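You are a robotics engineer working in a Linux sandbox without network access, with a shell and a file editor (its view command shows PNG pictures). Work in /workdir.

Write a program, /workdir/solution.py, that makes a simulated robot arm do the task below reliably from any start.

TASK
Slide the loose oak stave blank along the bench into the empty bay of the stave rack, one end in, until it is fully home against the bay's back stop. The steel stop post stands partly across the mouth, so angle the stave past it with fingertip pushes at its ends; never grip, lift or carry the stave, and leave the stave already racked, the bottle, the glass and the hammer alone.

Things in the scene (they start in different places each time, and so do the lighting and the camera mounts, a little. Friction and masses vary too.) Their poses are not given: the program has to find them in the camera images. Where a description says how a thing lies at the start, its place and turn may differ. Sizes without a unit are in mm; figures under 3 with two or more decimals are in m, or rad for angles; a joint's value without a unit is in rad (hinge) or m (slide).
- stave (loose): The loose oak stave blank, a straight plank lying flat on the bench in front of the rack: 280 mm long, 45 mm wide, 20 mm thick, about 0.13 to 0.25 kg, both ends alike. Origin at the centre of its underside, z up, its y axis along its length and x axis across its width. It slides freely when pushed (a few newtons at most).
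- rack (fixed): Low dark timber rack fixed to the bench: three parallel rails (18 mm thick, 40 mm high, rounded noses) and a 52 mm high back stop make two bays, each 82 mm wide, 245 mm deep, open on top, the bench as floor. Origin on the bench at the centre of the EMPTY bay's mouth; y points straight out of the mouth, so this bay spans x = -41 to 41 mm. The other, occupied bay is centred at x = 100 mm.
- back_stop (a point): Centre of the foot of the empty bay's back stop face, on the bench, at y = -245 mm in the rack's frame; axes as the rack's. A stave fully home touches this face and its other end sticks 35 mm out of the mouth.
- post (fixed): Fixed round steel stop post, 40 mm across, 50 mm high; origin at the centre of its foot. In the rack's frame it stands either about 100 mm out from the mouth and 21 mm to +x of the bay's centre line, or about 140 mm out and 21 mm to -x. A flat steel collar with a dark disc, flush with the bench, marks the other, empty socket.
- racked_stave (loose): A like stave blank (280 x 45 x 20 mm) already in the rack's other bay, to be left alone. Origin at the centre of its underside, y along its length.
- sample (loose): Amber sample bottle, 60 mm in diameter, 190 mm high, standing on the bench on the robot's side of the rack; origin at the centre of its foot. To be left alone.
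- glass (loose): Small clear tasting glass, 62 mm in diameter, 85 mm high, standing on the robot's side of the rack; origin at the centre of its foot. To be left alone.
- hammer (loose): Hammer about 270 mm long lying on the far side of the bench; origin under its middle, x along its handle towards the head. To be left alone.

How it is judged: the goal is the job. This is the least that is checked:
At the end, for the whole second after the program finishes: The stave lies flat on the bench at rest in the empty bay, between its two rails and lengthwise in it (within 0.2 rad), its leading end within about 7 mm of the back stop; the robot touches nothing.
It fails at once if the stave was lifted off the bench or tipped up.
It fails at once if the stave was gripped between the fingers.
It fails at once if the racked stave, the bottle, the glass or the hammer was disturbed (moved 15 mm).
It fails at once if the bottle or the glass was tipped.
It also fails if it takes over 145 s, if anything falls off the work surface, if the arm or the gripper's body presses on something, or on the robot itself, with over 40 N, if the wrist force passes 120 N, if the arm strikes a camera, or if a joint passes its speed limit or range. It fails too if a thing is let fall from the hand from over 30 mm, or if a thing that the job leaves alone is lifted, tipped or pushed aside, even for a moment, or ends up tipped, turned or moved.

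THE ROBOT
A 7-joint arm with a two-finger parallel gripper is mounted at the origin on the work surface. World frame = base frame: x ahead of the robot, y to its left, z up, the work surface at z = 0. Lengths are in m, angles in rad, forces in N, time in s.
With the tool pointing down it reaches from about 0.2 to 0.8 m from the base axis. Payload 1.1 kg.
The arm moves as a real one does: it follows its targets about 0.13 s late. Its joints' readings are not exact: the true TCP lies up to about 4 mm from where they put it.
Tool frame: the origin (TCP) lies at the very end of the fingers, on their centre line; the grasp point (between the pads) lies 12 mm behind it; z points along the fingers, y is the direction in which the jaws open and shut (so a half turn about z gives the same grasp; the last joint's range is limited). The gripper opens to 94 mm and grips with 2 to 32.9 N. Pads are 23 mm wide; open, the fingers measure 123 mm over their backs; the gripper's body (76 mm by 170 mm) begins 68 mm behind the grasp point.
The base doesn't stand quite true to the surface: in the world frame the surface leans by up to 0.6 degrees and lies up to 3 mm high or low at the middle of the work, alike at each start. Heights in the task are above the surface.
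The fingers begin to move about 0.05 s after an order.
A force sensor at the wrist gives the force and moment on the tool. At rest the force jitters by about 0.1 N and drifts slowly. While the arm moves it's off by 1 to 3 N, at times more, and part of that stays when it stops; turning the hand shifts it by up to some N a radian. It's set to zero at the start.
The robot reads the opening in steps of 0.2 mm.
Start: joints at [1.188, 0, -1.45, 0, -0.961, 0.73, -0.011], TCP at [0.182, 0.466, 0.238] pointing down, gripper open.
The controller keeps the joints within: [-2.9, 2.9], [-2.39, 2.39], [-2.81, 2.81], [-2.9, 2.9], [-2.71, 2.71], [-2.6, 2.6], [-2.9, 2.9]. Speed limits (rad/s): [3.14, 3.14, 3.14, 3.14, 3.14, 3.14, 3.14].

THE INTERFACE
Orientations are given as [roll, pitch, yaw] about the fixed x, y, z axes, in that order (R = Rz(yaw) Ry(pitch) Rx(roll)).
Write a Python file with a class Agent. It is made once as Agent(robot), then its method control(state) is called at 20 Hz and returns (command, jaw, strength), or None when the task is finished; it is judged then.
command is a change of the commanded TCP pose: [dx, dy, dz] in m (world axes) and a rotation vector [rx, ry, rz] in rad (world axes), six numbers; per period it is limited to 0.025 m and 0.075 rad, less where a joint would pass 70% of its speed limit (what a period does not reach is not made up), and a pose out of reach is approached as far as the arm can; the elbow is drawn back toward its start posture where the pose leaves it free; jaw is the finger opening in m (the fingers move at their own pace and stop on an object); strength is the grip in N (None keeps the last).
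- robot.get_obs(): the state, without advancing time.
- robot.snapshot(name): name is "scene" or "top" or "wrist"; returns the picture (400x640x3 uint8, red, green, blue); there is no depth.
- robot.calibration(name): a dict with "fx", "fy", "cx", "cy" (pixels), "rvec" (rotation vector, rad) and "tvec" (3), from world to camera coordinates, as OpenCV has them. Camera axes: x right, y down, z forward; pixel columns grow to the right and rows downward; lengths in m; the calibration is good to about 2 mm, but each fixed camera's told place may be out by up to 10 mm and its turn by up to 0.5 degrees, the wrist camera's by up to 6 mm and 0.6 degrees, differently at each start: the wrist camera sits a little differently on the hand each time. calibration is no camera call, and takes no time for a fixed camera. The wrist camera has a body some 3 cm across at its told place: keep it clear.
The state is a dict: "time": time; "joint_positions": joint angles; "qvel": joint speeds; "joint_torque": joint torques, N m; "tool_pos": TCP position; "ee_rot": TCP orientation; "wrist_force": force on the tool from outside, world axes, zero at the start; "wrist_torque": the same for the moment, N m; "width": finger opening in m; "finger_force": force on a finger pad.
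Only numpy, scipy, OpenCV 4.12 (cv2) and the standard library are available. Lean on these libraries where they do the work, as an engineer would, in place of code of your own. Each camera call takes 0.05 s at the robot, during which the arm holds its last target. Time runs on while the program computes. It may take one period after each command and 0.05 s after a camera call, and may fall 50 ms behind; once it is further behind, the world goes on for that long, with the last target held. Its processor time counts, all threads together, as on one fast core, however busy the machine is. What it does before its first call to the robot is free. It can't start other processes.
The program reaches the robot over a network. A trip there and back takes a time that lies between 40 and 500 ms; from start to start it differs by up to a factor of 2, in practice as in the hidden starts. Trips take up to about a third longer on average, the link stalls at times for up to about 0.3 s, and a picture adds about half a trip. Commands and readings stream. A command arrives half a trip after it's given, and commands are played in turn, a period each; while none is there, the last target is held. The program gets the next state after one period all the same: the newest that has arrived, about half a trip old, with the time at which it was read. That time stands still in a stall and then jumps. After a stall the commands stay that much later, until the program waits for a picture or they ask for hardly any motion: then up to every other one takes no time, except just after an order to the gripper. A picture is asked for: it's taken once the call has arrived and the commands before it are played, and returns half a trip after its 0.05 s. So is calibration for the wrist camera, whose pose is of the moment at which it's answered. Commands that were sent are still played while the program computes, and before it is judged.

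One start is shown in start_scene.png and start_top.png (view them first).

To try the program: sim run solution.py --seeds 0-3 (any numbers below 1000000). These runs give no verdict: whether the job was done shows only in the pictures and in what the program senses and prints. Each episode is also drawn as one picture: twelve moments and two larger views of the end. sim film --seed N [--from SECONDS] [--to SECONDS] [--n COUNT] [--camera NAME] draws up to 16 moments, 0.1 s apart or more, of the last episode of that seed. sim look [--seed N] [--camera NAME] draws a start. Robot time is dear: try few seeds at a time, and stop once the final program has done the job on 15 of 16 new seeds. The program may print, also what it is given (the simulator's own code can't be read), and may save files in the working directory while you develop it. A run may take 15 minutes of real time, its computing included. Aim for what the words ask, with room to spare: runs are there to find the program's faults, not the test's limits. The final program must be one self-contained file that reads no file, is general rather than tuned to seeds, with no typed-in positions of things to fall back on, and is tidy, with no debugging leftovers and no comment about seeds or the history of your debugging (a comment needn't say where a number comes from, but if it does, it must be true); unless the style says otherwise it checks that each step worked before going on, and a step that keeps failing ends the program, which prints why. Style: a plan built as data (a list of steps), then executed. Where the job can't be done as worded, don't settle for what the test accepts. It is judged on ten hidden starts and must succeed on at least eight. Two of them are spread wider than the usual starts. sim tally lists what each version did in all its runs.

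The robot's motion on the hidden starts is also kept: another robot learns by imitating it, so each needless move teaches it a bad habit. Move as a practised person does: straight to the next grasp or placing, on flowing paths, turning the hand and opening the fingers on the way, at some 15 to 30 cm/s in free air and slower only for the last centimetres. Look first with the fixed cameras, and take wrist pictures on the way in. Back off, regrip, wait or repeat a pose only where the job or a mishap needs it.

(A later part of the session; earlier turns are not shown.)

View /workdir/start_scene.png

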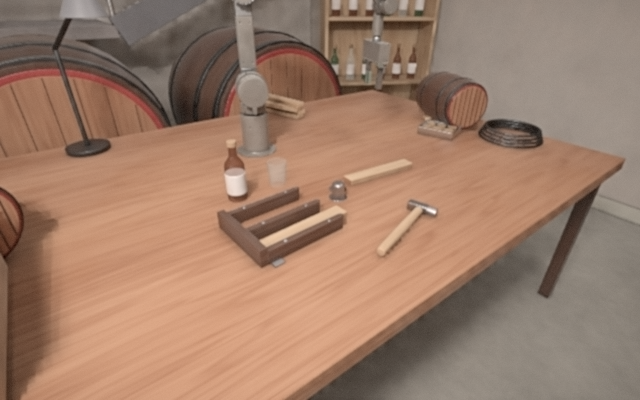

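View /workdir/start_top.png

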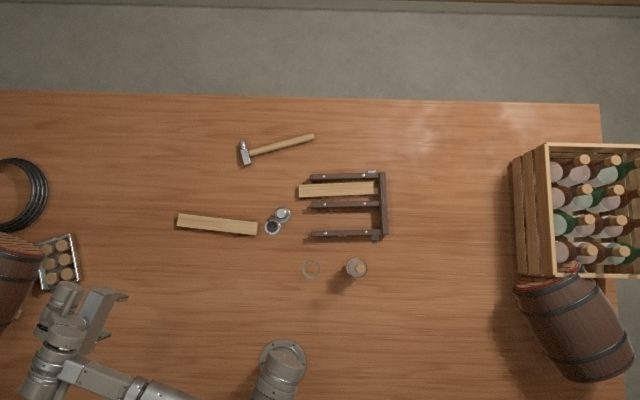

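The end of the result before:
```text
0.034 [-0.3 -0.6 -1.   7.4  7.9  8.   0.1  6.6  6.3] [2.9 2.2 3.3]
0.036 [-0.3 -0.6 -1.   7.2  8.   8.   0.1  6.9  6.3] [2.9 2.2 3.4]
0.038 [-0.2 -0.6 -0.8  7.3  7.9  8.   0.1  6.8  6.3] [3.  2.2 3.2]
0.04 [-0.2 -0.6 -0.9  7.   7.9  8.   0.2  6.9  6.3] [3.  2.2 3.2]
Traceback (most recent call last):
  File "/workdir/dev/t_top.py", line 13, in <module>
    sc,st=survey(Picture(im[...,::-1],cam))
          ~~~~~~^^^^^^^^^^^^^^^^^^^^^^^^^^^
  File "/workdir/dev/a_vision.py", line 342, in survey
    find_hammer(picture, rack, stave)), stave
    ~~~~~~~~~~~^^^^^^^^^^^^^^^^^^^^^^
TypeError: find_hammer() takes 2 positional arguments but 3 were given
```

```bash
cd /workdir; sed -i 's/find_hammer(picture, rack, stave)/find_hammer(picture, rack)/' dev/a_vision.py; python3 dev/t_top.py 0 96 | tail -16; sed -i 's/(0.034,0.036,0.038,0.040)/(0.050,0.051,0.052,0.053,0.054)/' dev/t_hand.py; python3 dev/t_hand.py
```

View /workdir/h52.png

```text
94 0.63s rack [ 482. -102.] -0.15 post [ 21. 100.] nose [ 17. 215.] -0.03 glass [-172. -122. -156.   14.] [117.  71.  13.]
95 0.63s rack [ 492. -130.] -0.07 post [-21. 140.] nose [-17. 198.] -0.15 glass [-134. -158. -116.   70.] [135.  64.  15.]
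[788.7 141.6] [35.3 32.3] [[793.2 140.9]
 [757.6 164.3]]
[[ -50.   -50.2]
 [ -49.8 -189.8]
 [  50.1  -50.2]
 [  50.1 -189.8]
 [ 150.   -50.2]
 [ 149.7 -189.8]] [[0.9 0.8]
 [0.9 0.7]
 [0.4 0.7]
 [0.3 0.7]
 [1.  0.7]
 [1.1 0.8]]
[714.6  34.5] [887.9 218.4]
0.05 [-0.2 -0.6 -1.1  7.7  7.8  7.8  7.5  6.1  6.3] [2.8 2.3 2.5]
0.051 [-0.5 -0.7 -2.2  7.   7.8  7.8  7.1  5.   5.8] [2.7 2.2 2.6]
0.052 [-0.7 -0.8 -3.4  4.1  7.7  7.9  7.1  4.2  5.2] [2.8 2.2 3. ]
0.053 [-0.7 -0.9 -3.6  4.1  7.7  7.5  5.6  3.2  5.3] [2.6 2.6 3.6]
0.054 [-0.5 -0.7 -2.5  5.6  7.9  7.1  2.7  5.8  5.6] [3.4 2.3 3.9]
```

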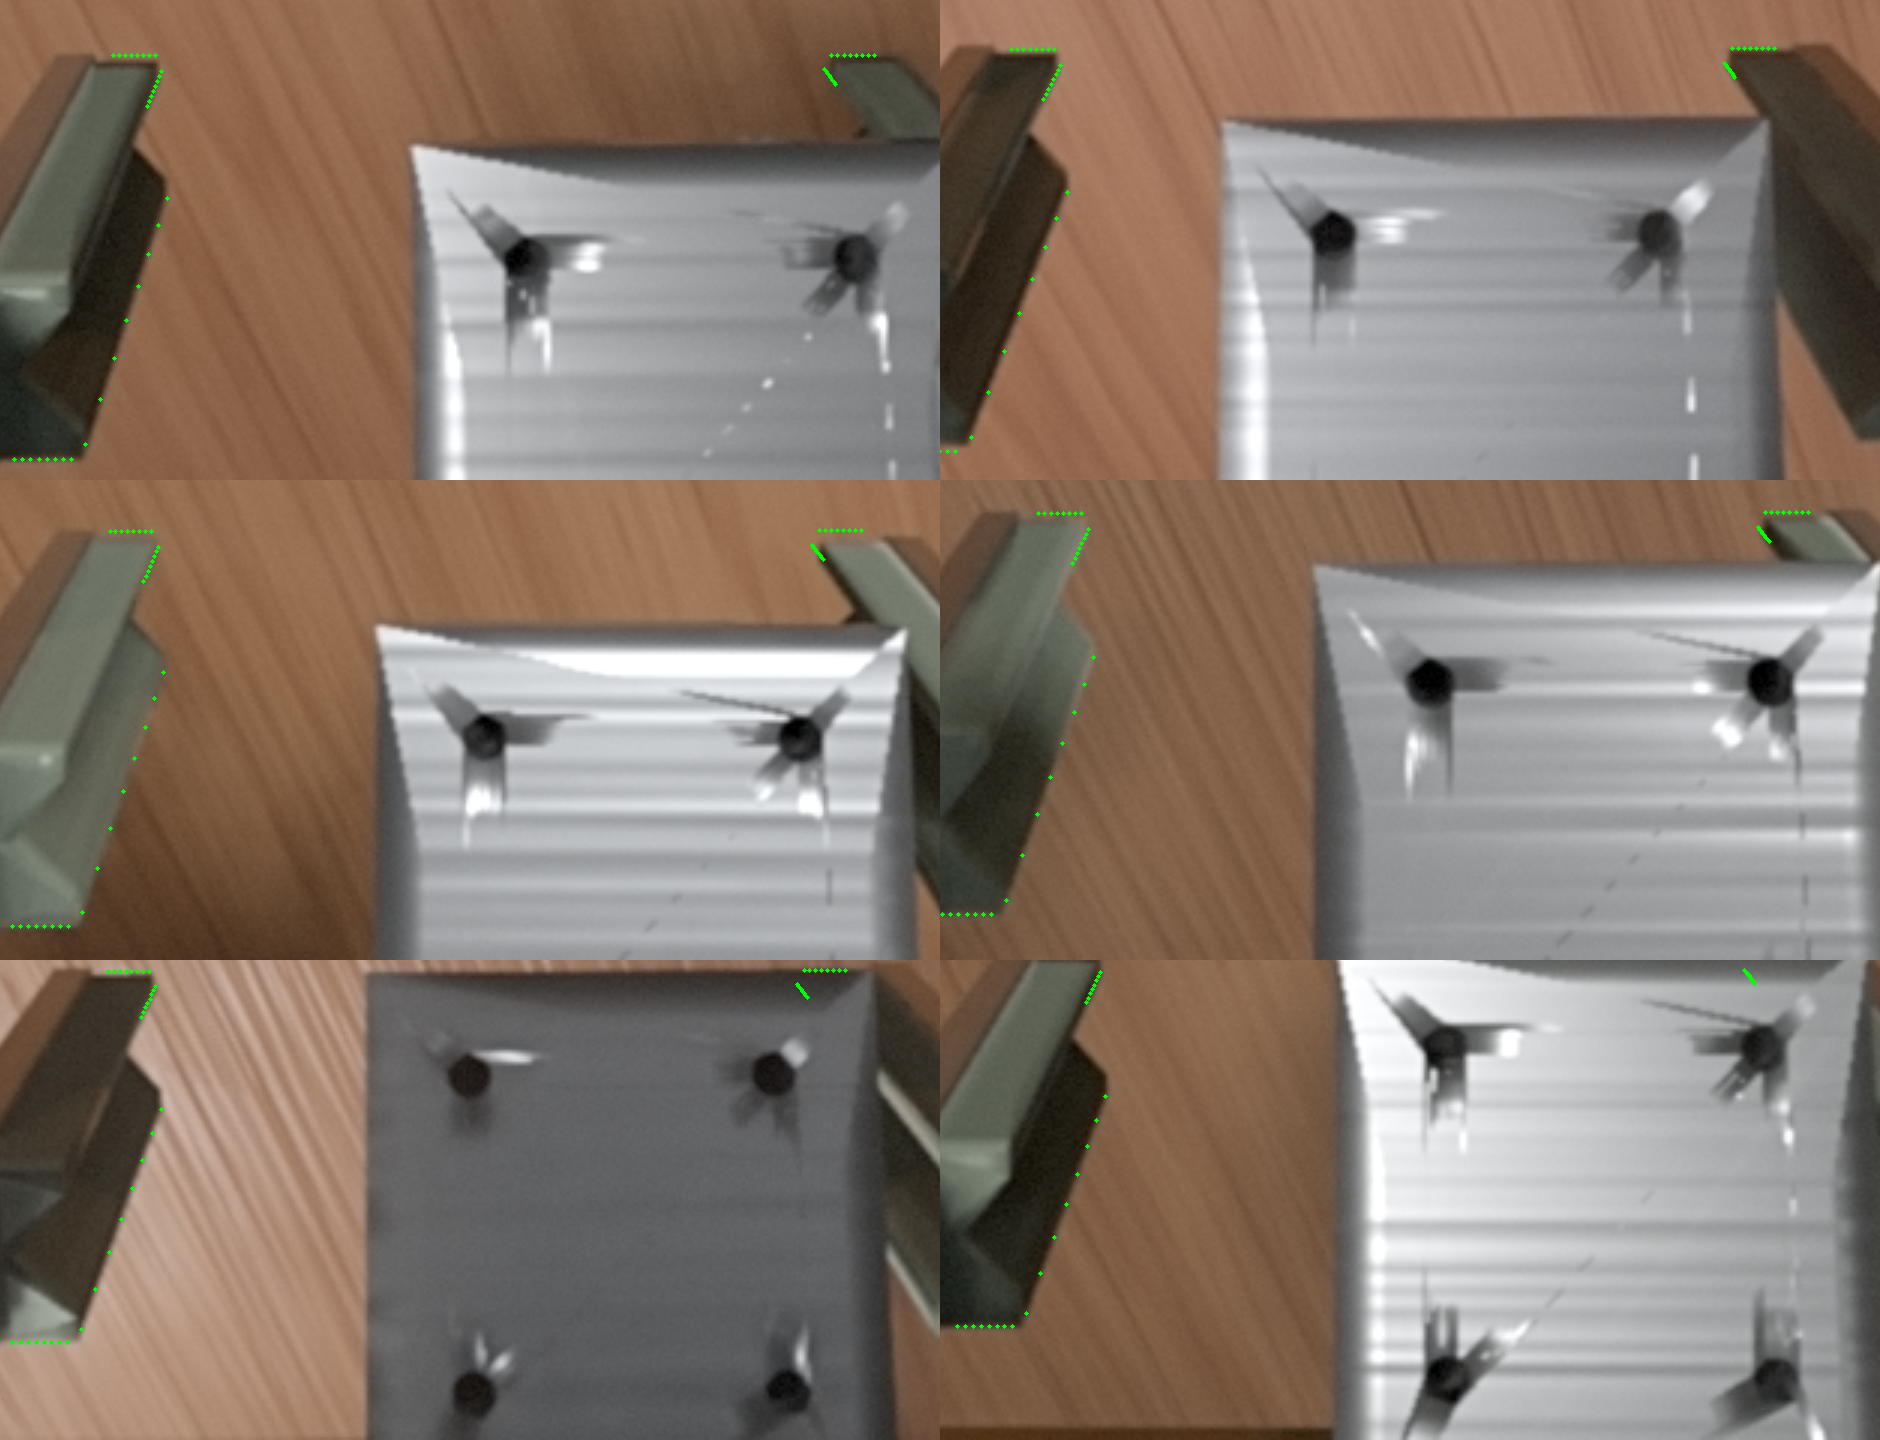

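```bash
cd /workdir; python3 - <<'E'
s=open('dev/a_vision.py').read()
s=s.replace("from scipy.spatial.transform import Rotation, Slerp","from scipy.spatial.transform import Rotation")
s=s.replace('''

class Failure''','''NOSE, TAIL = -1, 1                      # the stave's ends, as signs along its y axis

# The hand (m), with the fingers shut; sizes are across and along the stave.
TIP_HALF_SIZE, BODY_HALF_SIZE = np.array([0.0115, 0.0135]), np.array([0.038, 0.085])
PAD_HALF_WIDTH, PAD_LENGTH = 0.0102, 0.050      # the face that the wrist camera sees
POINTING_DOWN = Rotation.from_euler("y", np.pi)
UPRIGHT_REACH, HAND_LENGTH = 0.76, 0.28

# The motion (m, rad, s, N).
PERIOD = 0.05
AIR_SPEED, NEAR_SPEED, PUSH_SPEED, SEAT_SPEED, TURN_SPEED = 0.28, 0.15, 0.10, 0.025, 1.1
TIP_HEIGHT, HOP_HEIGHT, VIEW_HEIGHT = 0.009, 0.050, 0.075
STANDOFF = 0.010                        # gap at which the fingertips come down beside the stave
PIVOT = 0.135                           # a pushed end turns about a point this far past the middle
GLASS_LEAN = 0.15
SEAT_FORCE, JAM_FORCE = 4.0, 18.0


class Failure''',1)
s=s.replace('''

# ------------------------------------------------------------------ geometry''','''

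class Setback(Exception):
    """A step did not work; the job goes on with a new plan."""


# ------------------------------------------------------------------ geometry''',1)
s=s.replace('''pose.angle - self.angle)
''','''pose.angle - self.angle)
''')
a=s.index('def fit_stave_from_top');b=s.index('def fit_rack')
s=s[:a]+'''def fit_stave(picture, guess, reaches=(6, 3, 2), height_spread=1e-5):
    """The stave's pose near a guess, and the height of the bench under it."""
    def outline(change):
        pose = guess.outer_pose(Pose(*change[:3]))
        points, outwards = pose.outer(RIM[:, :2]), RIM[:, 2:] @ pose.axes
        # A side that faces the camera is too thin to resolve: its middle is the edge.
        facing = ((picture.camera.place[:2] - points) * outwards).sum(1) > 0
        heights = np.where(facing, THICKNESS / 2, THICKNESS) + change[3]
        return project_outline(picture.camera, at_height(points, heights),
                               at_height(outwards[:, ::-1] * (1, -1), 0), at_height(outwards, 0))

    face = picture.plan_view(picture.yellow, guess.outer(grid(0.03, 0.13, 0.005)), THICKNESS)
    change, found = fit_outline(picture.yellow, outline, (0.02, 0.02, 0.15, height_spread),
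                                reaches, least_step=max(0.4 * np.percentile(face, 85), 2.0))
    fit_stave.last = outline(change)[0], found  #DEV
    if found.mean() < 0.3:
        raise Failure("the loose stave was not found")
    return guess.outer_pose(Pose(*change[:3])), change[3]


def fit_wrist_mount(picture, width):
    """Correct the wrist camera's place on the hand (tool frame) from the open finger pads."""
    x, y, heel = PAD_HALF_WIDTH, width / 2, -PAD_LENGTH
    # Each edge: start, end, outward direction.
    edges = [((x, y, -0.003), (x, y, heel + 0.002), (0, -1, 0)),
             ((x, y + 0.001, heel), (x, y + 0.007, heel), (1, 0, 0))]
    for s in (-1, 1):
        edges += [((-x, s * (y + 0.001), 0), (-x, s * (y + 0.007), 0), (0, 0, 1)),
                  ((0.002 - x, s * y, -0.001), (0.002 - x, s * y, -0.007), (0, -s, 0))]
    starts, ends, outwards = np.repeat(edges, 8, axis=0).transpose(1, 0, 2)
    points = starts + np.tile(np.linspace(0, 1, 8), len(edges))[:, None] * (ends - starts)
    told = picture.camera

    def outline(shift):
        return project_outline(told, points - shift, unit(ends - starts), outwards)

    shifts = 0.001 * np.mgrid[-7:8, -7:8, -7:8].reshape(3, -1).T
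    pixels, step = told.project(points - shifts[:, None]), 2 * outline(0)[1]
    contrast = sample(picture.unred, pixels - step) - sample(picture.unred, pixels + step)
    rough = shifts[np.clip(contrast, -20, 20).sum(1).argmax()]
    fine, found = fit_outline(picture.unred, lambda c: outline(rough + c), (0.004,) * 3, (3, 2), 5)
    if found.mean() < 0.4:
        raise Failure("the wrist camera does not show the finger pads")
    return replace(told, place=told.place + rough + fine)


'''+s[b:]
s=s.replace('''    stave = fit_stave_from_top(picture, stave)
    if stave is None:
        raise Failure("the loose stave was not found")
    stave = rack.inner_pose(stave)
''','''    stave = rack.inner_pose(fit_stave(picture, stave)[0])
''')
s+='''

# ------------------------------------------------------------------ planning
# A track is an array of the stave's poses (x, y, angle), one per row.

def track_points(track, point):
    """Where a point of the stave's frame lies at each pose of a track."""
    c, s = np.cos(track[:, 2]), np.sin(track[:, 2])
    return track[:, :2] + np.c_[c * point[0] - s * point[1], s * point[0] + c * point[1]]


def seen_from_track(track, points):
    """Points in the stave's frame, indexed [pose, point]."""
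    c, s = np.cos(track[:, 2:]), np.sin(track[:, 2:])
    dx, dy = points[:, 0] - track[:, :1], points[:, 1] - track[:, 1:2]
    return np.stack([c * dx + s * dy, c * dy - s * dx], -1)


def swing_track(stave, end, angle):
    """The stave as one end is pushed sideways until it lies at the given angle."""
    angles = np.linspace(stave.angle, angle, 12)
    pivots = np.c_[np.tile(stave.outer((0, -end * PIVOT)), (len(angles), 1)), angles]
    return np.c_[track_points(pivots, (0, end * PIVOT)), angles]


def slide_track(stave, steering):
    """The stave as it is pushed home from behind.  The nose runs along the stave's
    axis; steering is the tail's sideways travel per forward travel, at even stages."""
    start = stave.outer((0, -PIVOT))
    stages = np.linspace(0, 1, 60)
    travel = start[1] + BAY_DEPTH - (HALF_LENGTH - PIVOT)
    slopes = np.interp(stages, np.linspace(0, 1, len(steering)), steering)
    angles = stave.angle - cumulative_trapezoid(slopes, stages, initial=0) * travel / (
        PIVOT + HALF_LENGTH)
    xs = start[0] + cumulative_trapezoid(np.tan(angles), stages, initial=0) * travel
    return np.c_[track_points(np.c_[xs, start[1] - travel * stages, angles], (0, PIVOT)), angles]


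def gaps(scene, track):
    """The stave's gaps, at each pose, to the fixed things and to the loose things."""
    def to_discs(centres, radius):
        return box_distance(seen_from_track(track, centres), (HALF_WIDTH, HALF_LENGTH)) - radius

    fixed = [to_discs(scene.post[None], POST_RADIUS),
             to_discs(np.array([(x, -RAIL_RADIUS) for x in RAIL_XS[:2]]), RAIL_RADIUS)]
    for side in (-1, 1):
        x, y = track_points(track, (side * HALF_WIDTH, -HALF_LENGTH)).T
        fixed.append((BAY_HALF_WIDTH - side * x + 2 * np.maximum(y + RAIL_RADIUS, 0))[:, None])
    racked_end = np.array([(OTHER_BAY_X, 2 * HALF_LENGTH - BAY_DEPTH)])
    loose = [to_discs(scene.glassware, GLASS_RADIUS), to_discs(racked_end, HALF_WIDTH + 0.01),
             to_discs(scene.hammer, HEAD_HALF_SIZE[1]).min(1, keepdims=True)]
    return np.hstack(fixed), np.hstack(loose)


@dataclass(frozen=True)
class Route:
    """A way home: sideways pushes, as (end, angle reached), and then the slide."""
    swings: list
    slide: np.ndarray
    fixed_gap: float
    loose_gap: float

    @property
    def margin(self):
        return min(self.fixed_gap, self.loose_gap - 0.003)

    @property
    def passable(self):
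        """The stave may graze the post and the rails, but nothing loose."""
        return self.fixed_gap > -0.002 and self.loose_gap > 0.0005


def best_route(scene, stave, ends):
    """The roomiest route that begins with sideways pushes at the given ends."""
    def tracks(choice):
        pose, swings = stave, []
        for end, angle in zip(ends, choice):
            swings.append(swing_track(pose, end, angle))
            pose = Pose(*swings[-1][-1])
        return swings + [slide_track(pose, choice[len(ends):])]

    def costs(choice):
        *swings, slide = tracks(choice)
        fixed, loose = gaps(scene, np.vstack(swings + [slide]))
        post = seen_from_track(slide, scene.post[None]) - (0, HALF_LENGTH + TIP_HALF_SIZE[1])
        finger = box_distance(post, TIP_HALF_SIZE) - POST_RADIUS
        return np.r_[np.maximum(0.010 - fixed, 0).ravel(),
                     1.5 * np.maximum(0.012 - loose, 0).ravel(),
                     np.maximum(0.014 - finger, 0).ravel(),
                     0.02 * choice[len(ends):], 0.06 * slide[-1, 2]]

    # Start from a straight, slanted lane on the open side of the post.
    slant = 0.14 * np.sign(scene.post[0])
    pose, angles = stave, []
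    for i, end in enumerate(ends):
        nose = pose.outer((0, -PIVOT))
        swing = (-slant * (nose[1] + 0.1) - nose[0]) / (2 * PIVOT)
        angles.append(pose.angle + swing if end == NOSE
                      else -swing / 2 if NOSE in ends[i:] else slant)
        pose = Pose(*swing_track(pose, end, angles[-1])[-1])
    limits = np.r_[np.full(len(ends), 2.0), np.full(6, 0.3)]
    choice = least_squares(costs, np.r_[angles, np.zeros(6)], bounds=(-limits, limits),
                           method="dogbox", ftol=1e-3, max_nfev=12).x
    fixed, loose = gaps(scene, np.vstack(tracks(choice)))
    return Route(list(zip(ends, choice)), tracks(choice)[-1], fixed.min(), loose.min())


def choose_route(scene, stave):
    """The route with the fewest pushes that leaves room to spare."""
    routes = []
    for ends in ((), (TAIL,), (NOSE,), (NOSE, TAIL), (TAIL, NOSE, TAIL)):
        if NOSE in ends and stave.outer((0, -HALF_LENGTH))[1] < 0:
            break
        routes.append(best_route(scene, stave, ends))
        if routes[-1].margin > 0.005:
            return routes[-1]
    passable = [route for route in routes if route.passable]
    if not passable:
        raise Failure("there is no way past the post into the bay without touching "
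                      "a thing that is to be left alone")
    most = max(route.margin for route in passable)
    return next(route for route in passable if route.margin > most - 0.001)


def side_contact(scene, track, end):
    """Where the fingertips come down and where they push for a swing, in the stave's frame."""
    side = end * np.sign(track[-1, 2] - track[0, 2])
    discs = np.vstack([at_height(scene.glassware, GLASS_RADIUS),
                       at_height(scene.hammer, HEAD_HALF_SIZE[1]),
                       at_height(scene.post, POST_RADIUS)])
    options = []
    for inset in (0.022, 0.035, 0.050, 0.065):
        contact = np.array([side * (HALF_WIDTH + TIP_HALF_SIZE[0]), end * (HALF_LENGTH - inset)])
        landing = contact + (side * STANDOFF, 0)
        room = box_distance(seen_from_track(track, discs) - landing, TIP_HALF_SIZE) - discs[:, 2]
        options.append((min(room.min(), 0.012), landing, contact))
    room, landing, contact = max(options, key=lambda option: option[0])
    if room < 0:
        raise Failure("there is no room for the fingertips beside the stave")
    return (landing if room > 0.006 else (landing + contact) / 2), contact


def lean_from_glassware(scene, track, contact):
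    """A lean (across, along the stave) that keeps the hand's body off the glass in a push."""
    places = (seen_from_track(track, scene.glassware) - contact).reshape(-1, 2)
    if box_distance(places, BODY_HALF_SIZE).min() > GLASS_RADIUS + 0.012:
        return np.zeros(2)
    return -GLASS_LEAN * unit(places[np.linalg.norm(places, axis=1).argmin()])


@dataclass(frozen=True)
class Step:
    """One entry of a plan: the name of an Agent method, and its arguments."""
    action: str
    arguments: tuple = ()


def make_plan(scene, stave):
    swings = choose_route(scene, stave).swings
    ends = tuple(end for end, _ in swings)
    plan = [Step("fly_in", (ends[0] if ends else TAIL,))]
    for i in range(len(ends)):
        if i:
            plan.append(Step("change_ends", (ends[i:],)))
        plan.append(Step("swing", (ends[i:],)))
    plan.append(Step("get_behind"))
    # The slide is checked just before the nose enters the mouth, and deep in the bay.
    nose_y = stave.outer((0, -HALF_LENGTH))[1]
    plan += [Step("slide", (y,)) for y in (0.045, -0.150) if y < nose_y - 0.04]
    return plan + [Step("seat"), Step("withdraw")]


# -------------------------------------------------------------------- motion

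def waypoint(place, turn, speed):
    """A row of a path: place, rotation vector from pointing down, speed on the way there."""
    return np.r_[place, (turn * POINTING_DOWN.inv()).as_rotvec(), speed]


def rounded(path):
    """A smooth curve between a path's ends, drawn towards its other waypoints."""
    return BPoly(np.array(path)[:, None], (0, 1))(np.linspace(0, 1, 25)[1:])


class Arm:
    """Streams smooth paths.  The methods that take time are generators of commands."""

    def __init__(self, robot):
        self.robot = robot
        self.target = self.measured()

    def measured(self):
        state = self.robot.get_obs()
        return waypoint(state["tool_pos"], Rotation.from_euler("xyz", state["ee_rot"]), AIR_SPEED)

    def force(self):
        return np.array(self.robot.get_obs()["wrist_force"])

    def follow(self, path, guarded=True):
        path = np.vstack([self.target, *path])
        steps = np.diff(path, axis=0)
        times = np.r_[0, np.cumsum(np.maximum(
            np.linalg.norm(steps[:, :3], axis=1) / path[1:, 6],
            np.linalg.norm(steps[:, 3:6], axis=1) / TURN_SPEED) + 1e-6)]
        ticks = np.arange(-2 * PERIOD, times[-1] + 4 * PERIOD, PERIOD)
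        poses = np.column_stack([np.interp(ticks, times, column) for column in path.T])
        resting_force = self.force()
        for pose in ndimage.convolve1d(poses, np.hanning(9)[1:-1] / 4, axis=0, mode="nearest"):
            if guarded and np.linalg.norm(self.force() - resting_force) > JAM_FORCE:
                raise Setback("the fingertips met an obstacle")
            turn = Rotation.from_rotvec(pose[3:6]) * Rotation.from_rotvec(self.target[3:6]).inv()
            command = np.r_[pose[:3] - self.target[:3], turn.as_rotvec()]
            self.target = pose
            yield command

    def hold(self, periods):
        for _ in range(periods):
            yield np.zeros(6)

    def settle(self):
        """Wait until the readings, which come late, show the arm at rest at its target."""
        for _ in range(30):
            near = np.linalg.norm(self.measured()[:3] - self.target[:3]) < 0.008
            if near and np.abs(self.robot.get_obs()["qvel"]).max() < 0.015:
                return
            yield from self.hold(1)
        raise Setback("the arm did not reach its target")


# ------------------------------------------------------------------- the job

class Agent:
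    ATTEMPTS = 4
    BEHIND = np.array([0, HALF_LENGTH + TIP_HALF_SIZE[1]])      # fingertips against the tail

    def __init__(self, robot):
        self.robot = robot
        self.arm = Arm(robot)
        self.scene = self.top_camera = self.wrist_mount = None
        self.stave = None           # in the rack's frame
        self.rack = None            # in the frame of the arm's readings
        self.bench_height = 0.0
        self.commands = self.run()

    def control(self, state):
        command = next(self.commands, None)
        return None if command is None else (command, 0.0, 20.0)

    def run(self):
        try:
            self.look_around()
            for _ in range(self.ATTEMPTS):
                try:
                    for step in make_plan(self.scene, self.stave):
                        yield from getattr(self, step.action)(*step.arguments)
                    print("The stave is home.")
                    return
                except Setback as setback:
                    print(f"Step '{step.action}' did not work: {setback}.")
                    yield from self.back_off()
            raise Failure(f"step '{step.action}' keeps failing")
        except Failure as failure:
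            print(f"Stopped: {failure}.")

    # Looking.

    def look_around(self):
        self.top_camera = Camera.from_calibration(self.robot.calibration("top"))
        self.scene, self.stave = survey(Picture(self.robot.snapshot("top"), self.top_camera))
        self.rack = self.scene.rack
        state = self.robot.get_obs()
        to_tool = Rotation.from_euler("xyz", state["ee_rot"]).inv()
        told = Camera.from_calibration(self.robot.calibration("wrist"))
        told = told.moved(to_tool, -to_tool.apply(state["tool_pos"]))
        self.wrist_mount = fit_wrist_mount(Picture(self.robot.snapshot("wrist"), told),
                                           state["width"])

    def look_from_top(self):
        picture = Picture(self.robot.snapshot("top"), self.top_camera)
        seen, _ = fit_stave(picture, self.scene.rack.outer_pose(self.stave))
        self.stave = self.scene.rack.inner_pose(seen)

    def checked_route(self, ends=()):
        route = best_route(self.scene, self.stave, ends)
        if not route.passable:
            raise Setback("the stave is not in line with the way past the post")
        return route

    # Poses of the hand.

    def hand_at(self, point, height, speed, lean=(0, 0), stave=None):
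        """The waypoint with the fingertips at a point of the stave's frame, square to it."""
        stave = self.rack.outer_pose(stave or self.stave)
        place = stave.outer(point)
        # Far out, the top of the hand leans towards the base.
        beyond = max(np.linalg.norm(place) - UPRIGHT_REACH, 0)
        across, along = lean - stave.axes @ unit(place) * beyond / HAND_LENGTH
        turn = Rotation.from_euler("xyz", (-along, across, stave.angle)) * POINTING_DOWN
        corner_drop = np.abs((across, along)) @ TIP_HALF_SIZE
        return waypoint(np.r_[place, self.bench_height + height + corner_drop / 2], turn, speed)

    def pushing(self, track, contact, lean, speeds=PUSH_SPEED):
        return [self.hand_at(contact, TIP_HEIGHT, speed, lean, Pose(*pose))
                for pose, speed in zip(track, np.broadcast_to(speeds, len(track)))]

    def fingertips(self):
        """The fingertips' place in the stave's frame."""
        return self.stave.inner(self.rack.inner(self.arm.target[:2]))

    def next_swing(self, ends):
        track = swing_track(self.stave, *self.checked_route(ends).swings[0])
        landing, contact = side_contact(self.scene, track, ends[0])
        return track, landing, contact, lean_from_glassware(self.scene, track, contact)

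    def hop_to(self, point, lean):
        """A path from beside the stave, up and over it, to above a point of its frame."""
        aside = self.fingertips() * (1.25, 1)
        return rounded([self.arm.target, self.hand_at(aside, TIP_HEIGHT, NEAR_SPEED),
                        self.hand_at(aside, VIEW_HEIGHT, AIR_SPEED),
                        self.hand_at(aside, VIEW_HEIGHT, AIR_SPEED),
                        self.hand_at(point, VIEW_HEIGHT, AIR_SPEED, lean),
                        self.hand_at(point, HOP_HEIGHT, AIR_SPEED, lean)])

    def descent_to(self, point, lean):
        """A path from above the stave down to a point beside it."""
        above = self.hand_at(point, self.arm.target[2] - self.bench_height, AIR_SPEED, lean)
        low = self.hand_at(point, THICKNESS + 0.015, NEAR_SPEED, lean)
        return [*rounded([self.arm.target, above, low]),
                self.hand_at(point, TIP_HEIGHT, PUSH_SPEED, lean)]

    # Steps.

    def fly_in(self, end):
        """Come in over one end, where a wrist picture ties the top view to the hand."""
        view = self.hand_at((-0.05, end * 0.095), VIEW_HEIGHT, AIR_SPEED)
        rising = view + (0, 0, 0.03, 0, 0, 0, 0)
        rising[:2] += 0.3 * (self.arm.target[:2] - view[:2])
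        yield from self.arm.follow(rounded([self.arm.target, rising, view]))
        yield from self.arm.hold(3)
        image = self.robot.snapshot("wrist")
        yield from self.arm.settle()
        state = self.robot.get_obs()
        self.arm.target = self.arm.measured()
        camera = self.wrist_mount.moved(Rotation.from_euler("xyz", state["ee_rot"]),
                                        state["tool_pos"])
        expected = self.rack.outer_pose(self.stave)
        seen, height = fit_stave(Picture(image, camera), expected, (50, 12, 4, 2), 0.004)
        shift = seen.outer((0, end * HALF_LENGTH)) - expected.outer((0, end * HALF_LENGTH))
        if np.linalg.norm(shift) > 0.035 or abs(height) > 0.012:
            raise Setback("the wrist and top cameras disagree about the stave")
        self.rack, self.bench_height = Pose(*(self.rack.xy + shift), self.rack.angle), height

    def swing(self, ends):
        """Come down beside the first of the ends and push it sideways."""
        track, landing, contact, lean = self.next_swing(ends)
        to_go = np.abs(track[:, 2] - track[-1, 2]) * 2 * PIVOT
        speeds = np.interp(to_go, (0, 0.02), (PUSH_SPEED / 2, PUSH_SPEED))
        speeds[0] = PUSH_SPEED / 2
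        yield from self.arm.follow(self.descent_to(landing, lean)
                                   + self.pushing(track, contact, lean, speeds))
        self.stave = Pose(*track[-1])

    def change_ends(self, ends):
        """Hop to the other end; with the hand out of the view, check the last swing."""
        _, landing, _, lean = self.next_swing(ends)
        yield from self.arm.follow(self.hop_to(landing, lean))
        self.look_from_top()

    def get_behind(self):
        """Bring the fingertips behind the tail and check that the stave is in line."""
        behind, tips = self.BEHIND + (0, STANDOFF), self.fingertips()
        lean = lean_from_glassware(self.scene, self.checked_route().slide, self.BEHIND)
        if self.arm.target[2] - self.bench_height > THICKNESS:
            path = self.descent_to(behind, lean)
        elif tips[1] < 0:
            path = [*self.hop_to(behind, lean), self.hand_at(behind, TIP_HEIGHT, NEAR_SPEED, lean)]
        else:
            wide, far = 1.5 * tips[0], behind[1] + 0.012
            path = rounded([self.arm.target] + [
                self.hand_at(point, TIP_HEIGHT, NEAR_SPEED, lean)
                for point in ((wide, tips[1]), (wide, far), (tips[0], far), behind)])
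        yield from self.arm.follow(path)
        self.look_from_top()

    def slide(self, nose_y):
        """Push from behind until the nose is at the given y."""
        track = self.checked_route().slide
        lean = lean_from_glassware(self.scene, track, self.BEHIND)
        track = track[track_points(track, (0, -HALF_LENGTH))[:, 1] >= nose_y]
        contact = (self.fingertips()[0], self.BEHIND[1])
        yield from self.arm.follow(self.pushing(track[1:], contact, lean))
        self.stave = Pose(*track[-1])
        self.look_from_top()

    def seat(self):
        """Push the last stretch, slowing down, until the back stop is felt."""
        track = self.checked_route().slide
        lean = lean_from_glassware(self.scene, track, self.BEHIND)
        contact = self.fingertips()
        speeds = np.interp(track[:, 1] - track[-1, 1], (0.004, 0.03), (SEAT_SPEED, PUSH_SPEED))
        sliding_force = self.arm.force()
        yield from self.arm.follow(self.pushing(track, contact, lean, speeds))
        self.stave = Pose(*track[-1])
        for _ in range(6):
            yield from self.arm.settle()
            if (self.arm.force() - sliding_force)[:2] @ self.rack.axes[1] > SEAT_FORCE:
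                return
            contact = contact - (0, 0.0015)
            yield from self.arm.follow([self.hand_at(contact, TIP_HEIGHT, SEAT_SPEED, lean)])
            yield from self.arm.hold(6)
        raise Setback("the back stop was not felt")

    def withdraw(self):
        """Leave the stave and check that it lies home."""
        clear = self.fingertips() + (0, 0.008)
        yield from self.arm.follow(rounded([
            self.arm.target, self.hand_at(clear, TIP_HEIGHT, PUSH_SPEED),
            self.hand_at(clear, THICKNESS, AIR_SPEED), self.hand_at(clear, 0.12, AIR_SPEED)]),
            guarded=False)
        self.look_from_top()
        nose = self.stave.outer((0, -HALF_LENGTH))
        if nose[1] + BAY_DEPTH > 0.006 or abs(nose[0]) > BAY_HALF_WIDTH:
            raise Setback("the stave is not home")

    def back_off(self):
        """Take the load off the fingertips, rise, and find the stave again."""
        here = self.arm.measured()
        yield from self.arm.follow([here, here + (0, 0, 0.08, 0, 0, 0, 0)], guarded=False)
        self.look_from_top()
'''
s=s.replace("from scipy.optimize","from scipy.integrate import cumulative_trapezoid\nfrom scipy.interpolate import BPoly\nfrom scipy.optimize")
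open('dev/main.py','w').write(s)
E
cat > dev/hooks.py <<'E'

# ---- development instrumentation
import pickle, time as _t
np.set_printoptions(precision=1,suppress=True,linewidth=200)
_A=Agent
def _p(s): return 'nose %s tail %s ang %.3f'%(s.outer((0,-.14))*1e3,s.outer((0,.14))*1e3,s.angle)
_fs=fit_stave; FITS=[]
def fit_stave(picture,guess,*a,**k):
    try:
        r=None; r=_fs(picture,guess,*a,**k); return r
    finally:
        c=picture.camera
        FITS.append((LAST[0],getattr(fit_stave,'last',None),(c.focal,c.centre,c.place,c.turn.as_rotvec()),(guess.x,guess.y,guess.angle),r and (r[0].x,r[0].y,r[0].angle,r[1])))
LAST=[None]
class _R:
    def __init__(s,r): s.r=r
    def get_obs(s): return s.r.get_obs()
    def calibration(s,n): return s.r.calibration(n)
    def snapshot(s,n): LAST[0]=s.r.snapshot(n); return LAST[0]
class Agent(_A):
    def __init__(s,r):
        super().__init__(_R(r)); s.log=[]; s.step=''
        for n in 'fly_in swing change_ends get_behind slide seat withdraw back_off'.split(): setattr(s,n,s.wrap(n,getattr(s,n)))
    def wrap(s,n,f):
        def g(*a):
            s.step=n; t=s.robot.get_obs()['time']; k=len(s.log)
            yield from f(*a)
            F=np.array([l[1]['wrist_force'] for l in s.log[k-1 if k else 0:]])
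            print('%5.1f-%5.1f'%(t,s.robot.get_obs()['time']),n,a,'Fmax %.1f'%np.linalg.norm(F-F[0],axis=1).max(), ('shift %s h %.1f dang %.3f'%((s.rack.xy-s.scene.rack.xy)*1e3,s.bench_height*1e3,FITS[-1][4][2]-FITS[-1][3][2])) if n=='fly_in' else '')
        return g
    def look_around(s):
        super().look_around(); c=s.scene
        print('rack',c.rack.xy*1e3,'%.2f'%c.rack.angle,'post',c.post*1e3,'glass',c.glassware.ravel()*1e3,_p(s.stave))
    def look_from_top(s,*a,**k):
        e=s.stave; super().look_from_top(*a,**k); f,l=gaps(s.scene,np.array([[s.stave.x,s.stave.y,s.stave.angle]]))
        print('      top:',_p(s.stave),'| err nose',e.inner(s.stave.outer((0,-.14)))*1e3+(0,140),'tail',e.inner(s.stave.outer((0,.14)))*1e3-(0,140),'tips',s.fingertips()*1e3,'gap %.1f %.1f'%(f.min()*1e3,l.min()*1e3),'seen %.2f'%fit_stave.last[1].mean())
    def control(s,st):
        c=super().control(st); s.log.append((s.step,st,s.arm.target.copy()))
        if c is None:
            n='data/run_%d.pkl'%int(abs(s.top_camera.place[0])*1e6); print(n)
            pickle.dump((s.log,FITS),open(n,'wb'))
        return c
E
cat > dev/build.sh <<'E'
cd /workdir; cat dev/main.py dev/hooks.py $1 > dev/dbg.py; grep -v '#DEV' dev/main.py > solution.py
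E
cat > dev/t_plan.py <<'E'
import sys,pickle,time,os; sys.path.insert(0,'dev')
from main import *
np.set_printoptions(precision=0,suppress=True,linewidth=200)
cal=[pickle.load(open(f'data/p0_{f}.pkl','rb'))['top'][1] for f in ('87059','60202')]
nom={k:(cal[0][k]+cal[1][k])/2 for k in cal[0]}
if not os.path.exists('data/sc.pkl'): pickle.dump([survey(Picture(cv2.imread(f'looks/top_{i}.png')[...,::-1],Camera.from_calibration(nom))) for i in range(96)],open('data/sc.pkl','wb'))
for i,(sc,st) in enumerate(pickle.load(open('data/sc.pkl','rb'))):
    t=time.process_time()
    try:
        r=choose_route(sc,st); t=time.process_time()-t
        p=st;ins=[]
        for e,a in r.swings:
            tr=swing_track(p,e,a);l,c=side_contact(sc,tr,e);ins.append((round(140-abs(c[1])*1e3),round((a-p.angle)*270),int(lean_from_glassware(sc,tr,c).any())));p=Pose(*tr[-1])
        print(i,'%.2fs'%t,'AB'[int(sc.post[0]<0)],''.join('N T'[e+1] for e,_ in r.swings),ins,'gap %.1f %.1f'%(r.fixed_gap*1e3,r.loose_gap*1e3),'start',p.outer((0,-.14))*1e3,'%.2f'%p.angle,'end %.0f %.3f'%(r.slide[-1,0]*1e3,r.slide[-1,2]),'r %.2f'%np.linalg.norm(sc.rack.outer(p.outer((0,.165)))),lean_from_glassware(sc,r.slide,Agent.BEHIND).any())
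    except Failure as e: print(i,e,sc.glassware.ravel()*1e3)
E
python3 dev/t_plan.py
```

```text
0 0.14s B NT [(22, 51, 0), (22, -152, 0)] gap 5.1 26.7 start [ 47. 234.] -0.15 end -7 -0.045 r 0.76 False
1 0.23s A T [(22, 34, 0)] gap 2.3 53.6 start [-22. 188.] -0.08 end 4 0.089 r 0.68 False
2 0.22s A T [(22, 15, 0)] gap 2.0 53.3 start [-29. 188.] -0.03 end 4 0.090 r 0.66 False
3 0.20s A N [(22, -66, 0)] gap 2.0 20.1 start [-32. 185.] -0.01 end 4 0.090 r 0.55 True
4 0.20s B NT [(22, -23, 0), (22, -146, 0)] gap 5.1 26.7 start [ 41. 192.] -0.15 end -7 -0.046 r 0.71 False
5 0.18s A N [(22, -82, 0)] gap 1.7 53.6 start [-41. 184.] 0.09 end 4 0.093 r 0.63 False
6 0.23s A NT [(22, -117, 0), (22, 81, 0)] gap 1.6 53.7 start [-47. 172.] 0.19 end 4 0.093 r 0.62 False
7 0.17s B NT [(22, 55, 0), (22, -96, 0)] gap 5.1 26.7 start [ 41. 192.] -0.15 end -7 -0.046 r 0.66 False
8 0.05s B T [(22, -81, 0)] gap 5.2 26.7 start [ 29. 194.] 0.01 end -7 -0.048 r 0.75 False
9 0.06s B T [(22, -170, 0)] gap 5.2 26.7 start [ 39. 186.] -0.14 end -7 -0.046 r 0.66 False
10 0.05s B T [(22, -105, 0)] gap 5.2 26.7 start [ 35. 200.] -0.06 end -7 -0.047 r 0.67 False
11 0.11s B N [(22, 82, 0)] gap 5.2 26.5 start [ 34. 189.] -0.06 end -7 -0.046 r 0.63 False
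12 0.18s B NT [(22, 49, 0), (22, -70, 0)] gap 5.2 26.6 start [ 40. 183.] -0.16 end -7 -0.046 r 0.69 False
13 0.20s A N [(22, -92, 0)] gap 2.2 53.3 start [-28. 168.] -0.02 end 4 0.090 r 0.61 False
14 0.16s A N [(22, 14, 0)] gap 2.8 61.4 start [-26. 203.] -0.05 end -1 0.118 r 0.64 False
15 0.11s B N [(22, 87, 0)] gap 5.2 26.7 start [ 40. 182.] -0.16 end -7 -0.046 r 0.70 False
16 0.18s B NT [(22, -36, 0), (22, -128, 0)] gap 5.2 26.6 start [ 39. 177.] -0.15 end -7 -0.046 r 0.67 False
17 0.05s B T [(22, -150, 0)] gap 5.2 25.9 start [ 48. 187.] -0.21 end -7 -0.045 r 0.80 False
18 0.16s A N [(22, -116, 0)] gap 1.8 53.5 start [-38. 193.] 0.03 end 4 0.092 r 0.64 False
19 0.07s B T [(22, -50, 0)] gap 5.0 26.3 start [ 27. 194.] 0.03 end -6 -0.049 r 0.72 False
20 0.14s A T [(22, 207, 0)] gap 1.6 55.0 start [-68. 202.] 0.32 end 3 0.098 r 0.57 False
21 0.16s A N [(22, -95, 0)] gap 1.8 54.7 start [-36. 210.] -0.01 end 3 0.096 r 0.66 False
22 0.15s A T [(22, 152, 0)] gap 1.6 53.6 start [-64. 204.] 0.28 end 4 0.093 r 0.57 False
23 0.17s A T [(22, 66, 0)] gap 1.8 53.6 start [-36. 176.] 0.05 end 4 0.092 r 0.62 False
24 0.04s B T [(22, -89, 0)] gap 5.2 26.7 start [ 34. 218.] -0.03 end -7 -0.047 r 0.58 False
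25 0.19s A T [(22, 72, 0)] gap 2.2 53.6 start [-22. 192.] -0.08 end 4 0.089 r 0.59 False
26 0.12s B N [(22, 80, 0)] gap 5.0 26.6 start [ 33. 206.] -0.00 end -7 -0.049 r 0.73 False
27 0.17s B NT [(22, 90, 1), (22, -77, 0)] gap 5.1 26.7 start [ 43. 206.] -0.15 end -7 -0.046 r 0.72 False
28 0.18s A N [(22, -120, 0)] gap 1.8 53.5 start [-37. 190.] 0.02 end 4 0.092 r 0.71 False
29 0.16s B NT [(22, 20, 0), (22, -97, 0)] gap 5.1 26.7 start [ 45. 220.] -0.15 end -7 -0.046 r 0.78 False
30 0.14s B NT [(22, 39, 0), (22, -75, 0)] gap 5.1 26.7 start [ 45. 216.] -0.15 end -7 -0.046 r 0.58 False
31 0.12s B N [(22, 14, 0)] gap 5.2 26.5 start [ 34. 202.] -0.03 end -7 -0.047 r 0.69 False
32 0.18s B NT [(22, 53, 0), (22, -71, 0)] gap 5.1 26.7 start [ 43. 203.] -0.15 end -7 -0.046 r 0.76 False
33 0.18s A NT [(22, 46, 0), (22, 136, 0)] gap 1.6 53.6 start [-48. 183.] 0.19 end 4 0.093 r 0.62 False
34 0.16s A N [(22, -99, 0)] gap 1.8 33.2 start [-35. 193.] 0.00 end 3 0.098 r 0.53 False
35 0.11s B N [(22, 126, 1)] gap 5.2 26.6 start [ 34. 204.] -0.03 end -7 -0.046 r 0.55 False
36 0.15s B NT [(22, 89, 0), (22, -54, 0)] gap 5.1 26.7 start [ 42. 201.] -0.15 end -7 -0.046 r 0.79 False
37 there is no way past the post into the bay without touching a thing that is to be left alone [-188. -112.  -62.   78.]
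38 0.17s B NT [(22, 87, 0), (22, -108, 0)] gap 5.1 26.6 start [ 47. 211.] -0.18 end -7 -0.046 r 0.71 False
39 0.12s B N [(22, 61, 0)] gap 5.3 26.3 start [ 33. 175.] -0.05 end -7 -0.046 r 0.71 False
40 0.20s A T [(22, 226, 0)] gap 1.2 37.9 start [-79. 212.] 0.39 end 5 0.091 r 0.44 False
41 there is no way past the post into the bay without touching a thing that is to be left alone [-164. -168.  -70.   56.]
42 0.18s A NT [(22, -78, 0), (22, 147, 0)] gap 1.7 46.0 start [-56. 220.] 0.19 end 4 0.092 r 0.52 False
43 0.09s B N [(22, 19, 0)] gap 5.2 26.4 start [ 32. 191.] -0.01 end -7 -0.046 r 0.57 False
44 0.14s B NT [(22, 23, 0), (22, -120, 0)] gap 5.1 26.7 start [ 45. 218.] -0.15 end -7 -0.046 r 0.59 False
45 0.18s B NT [(22, -41, 0), (22, -125, 0)] gap 5.1 26.7 start [ 43. 206.] -0.15 end -7 -0.046 r 0.75 False
46 0.17s A N [(22, -66, 0)] gap 1.9 27.2 start [-33. 202.] -0.02 end 2 0.108 r 0.56 False
47 0.20s A NT [(22, -87, 0), (22, 110, 0)] gap 1.6 53.5 start [-53. 207.] 0.19 end 4 0.092 r 0.62 False
48 0.16s A T [(22, 164, 0)] gap 1.6 53.6 start [-65. 204.] 0.29 end 4 0.093 r 0.63 False
49 0.16s A N [(22, -105, 0)] gap 1.8 53.6 start [-37. 175.] 0.04 end 4 0.092 r 0.61 False
50 0.16s A T [(22, 167, 0)] gap 1.6 53.6 start [-58. 205.] 0.24 end 4 0.093 r 0.49 False
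51 0.23s A NT [(22, -57, 0), (22, 134, 0)] gap 1.6 53.6 start [-50. 190.] 0.19 end 4 0.093 r 0.52 False
52 0.06s B T [(22, -210, 0)] gap 5.1 25.1 start [ 60. 198.] -0.29 end -7 -0.046 r 0.79 False
53 0.20s A T [(22, 129, 0)] gap 1.7 53.5 start [-51. 212.] 0.17 end 4 0.092 r 0.53 False
54 0.05s B T [(22, -132, 0)] gap 5.2 25.8 start [ 49. 187.] -0.22 end -7 -0.045 r 0.80 False
55 0.10s B N [(22, 84, 0)] gap 5.2 26.6 start [ 34. 163.] -0.11 end -7 -0.045 r 0.73 False
56 there is no way past the post into the bay without touching a thing that is to be left alone [-122. -108.  -74.   84.]
57 0.16s B NT [(22, 39, 0), (22, -91, 0)] gap 5.1 26.7 start [ 45. 218.] -0.15 end -7 -0.046 r 0.78 False
58 0.19s A T [(22, 92, 0)] gap 1.7 53.5 start [-45. 211.] 0.10 end 4 0.092 r 0.70 False
59 0.23s A N [(22, -85, 0)] gap 1.4 55.1 start [-30. 177.] -0.02 end 3 0.099 r 0.74 False
60 0.14s B NT [(22, 59, 0), (22, -127, 0)] gap 5.1 26.7 start [ 43. 209.] -0.15 end -7 -0.046 r 0.72 False
61 0.20s A T [(22, 62, 0)] gap 1.9 33.1 start [-29. 202.] -0.03 end 4 0.090 r 0.58 False
62 0.16s B NT [(22, 118, 0), (22, -57, 0)] gap 5.2 26.6 start [ 38. 173.] -0.15 end -7 -0.046 r 0.71 False
63 0.22s A T [(22, 27, 0)] gap 2.1 53.1 start [-24. 189.] -0.07 end 4 0.089 r 0.67 False
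64 0.15s A N [(22, -109, 0)] gap 1.7 55.4 start [-39. 195.] 0.05 end 3 0.099 r 0.56 False
65 0.21s A T [(22, 51, 0)] gap 1.7 53.4 start [-43. 224.] 0.07 end 4 0.092 r 0.73 False
66 0.20s A T [(22, 81, 0)] gap 1.8 53.4 start [-35. 189.] 0.03 end 4 0.091 r 0.63 False
67 0.05s B T [(22, -129, 0)] gap 5.2 26.7 start [ 34. 226.] -0.01 end -7 -0.047 r 0.75 False
68 0.12s B N [(22, 44, 0)] gap 5.2 26.6 start [ 34. 211.] -0.02 end -7 -0.047 r 0.64 False
69 0.11s B N [(22, 97, 0)] gap 5.2 26.7 start [ 40. 200.] -0.13 end -7 -0.046 r 0.70 False
70 0.16s A T [(22, 101, 0)] gap 1.7 53.6 start [-42. 189.] 0.11 end 4 0.092 r 0.57 False
71 0.05s B T [(22, -164, 0)] gap 5.2 26.2 start [ 48. 200.] -0.20 end -7 -0.046 r 0.83 False
72 there is no way past the post into the bay without touching a thing that is to be left alone [-126.  -70.  -58.   84.]
73 0.12s B N [(22, 105, 0)] gap 5.2 26.5 start [ 29. 182.] 0.01 end -4 -0.068 r 0.73 False
74 0.13s B NT [(22, -23, 0), (22, -97, 0)] gap 5.1 26.7 start [ 43. 207.] -0.15 end -7 -0.046 r 0.79 False
75 0.15s B NT [(22, -50, 0), (22, -120, 0)] gap 5.2 26.6 start [ 37. 167.] -0.15 end -7 -0.045 r 0.68 False
76 0.18s B NT [(22, 98, 0), (22, -93, 0)] gap 5.2 26.6 start [ 43. 197.] -0.16 end -7 -0.046 r 0.66 False
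77 0.06s B T [(22, -176, 0)] gap 5.2 24.8 start [ 56. 186.] -0.28 end -7 -0.046 r 0.76 False
78 0.05s B T [(22, -104, 0)] gap 5.2 26.6 start [ 34. 219.] -0.02 end -7 -0.047 r 0.76 False
79 0.20s A N [(22, -108, 0)] gap 1.7 53.7 start [-37. 170.] 0.06 end 4 0.093 r 0.61 False
80 0.19s A N [(22, -38, 0)] gap 1.1 37.6 start [-33. 195.] -0.01 end 2 0.109 r 0.55 False
81 0.13s B N [(22, 41, 0)] gap 5.2 26.4 start [ 33. 190.] -0.03 end -7 -0.046 r 0.67 False
82 0.12s B N [(22, 98, 0)] gap 5.2 26.5 start [ 34. 202.] -0.02 end -7 -0.047 r 0.72 False
83 0.16s B NT [(22, 35, 0), (22, -84, 0)] gap 5.1 26.7 start [ 43. 207.] -0.15 end -7 -0.046 r 0.83 False
84 0.18s B NT [(22, 67, 0), (22, -69, 0)] gap 5.1 26.7 start [ 41. 192.] -0.15 end -7 -0.046 r 0.76 False
85 0.16s B NT [(22, -23, 0), (22, -139, 0)] gap 5.2 26.7 start [ 39. 180.] -0.15 end -7 -0.045 r 0.68 False
86 0.05s B T [(22, -174, 0)] gap 5.1 26.4 start [ 47. 203.] -0.19 end -7 -0.046 r 0.71 False
87 0.13s B NT [(22, 23, 0), (22, -167, 0)] gap 5.2 26.7 start [ 42. 199.] -0.15 end -7 -0.046 r 0.82 False
88 0.21s A N [(22, -90, 0)] gap 3.1 9.4 start [-30. 192.] 0.03 end 2 0.090 r 0.54 True
89 0.16s A N [(22, -118, 0)] gap 1.8 57.7 start [-33. 204.] -0.02 end 2 0.107 r 0.68 False
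90 0.05s B T [(22, -98, 0)] gap 5.1 26.4 start [ 45. 195.] -0.18 end -7 -0.046 r 0.65 False
91 0.19s B NT [(22, 19, 0), (22, -75, 0)] gap 5.1 26.7 start [ 45. 211.] -0.16 end -7 -0.046 r 0.76 False
92 0.16s B NT [(22, 66, 0), (22, -97, 0)] gap 5.1 26.7 start [ 43. 203.] -0.15 end -7 -0.046 r 0.85 False
93 0.23s A N [(22, -105, 0)] gap 2.4 47.0 start [-25. 170.] -0.04 end 4 0.088 r 0.70 False
94 0.19s A NT [(22, -82, 0), (22, 151, 0)] gap 1.7 53.5 start [-62. 231.] 0.22 end 4 0.092 r 0.62 False
95 0.18s B NT [(22, 58, 0), (22, -60, 0)] gap 5.1 26.7 start [ 42. 195.] -0.15 end -7 -0.046 r 0.71 False
```

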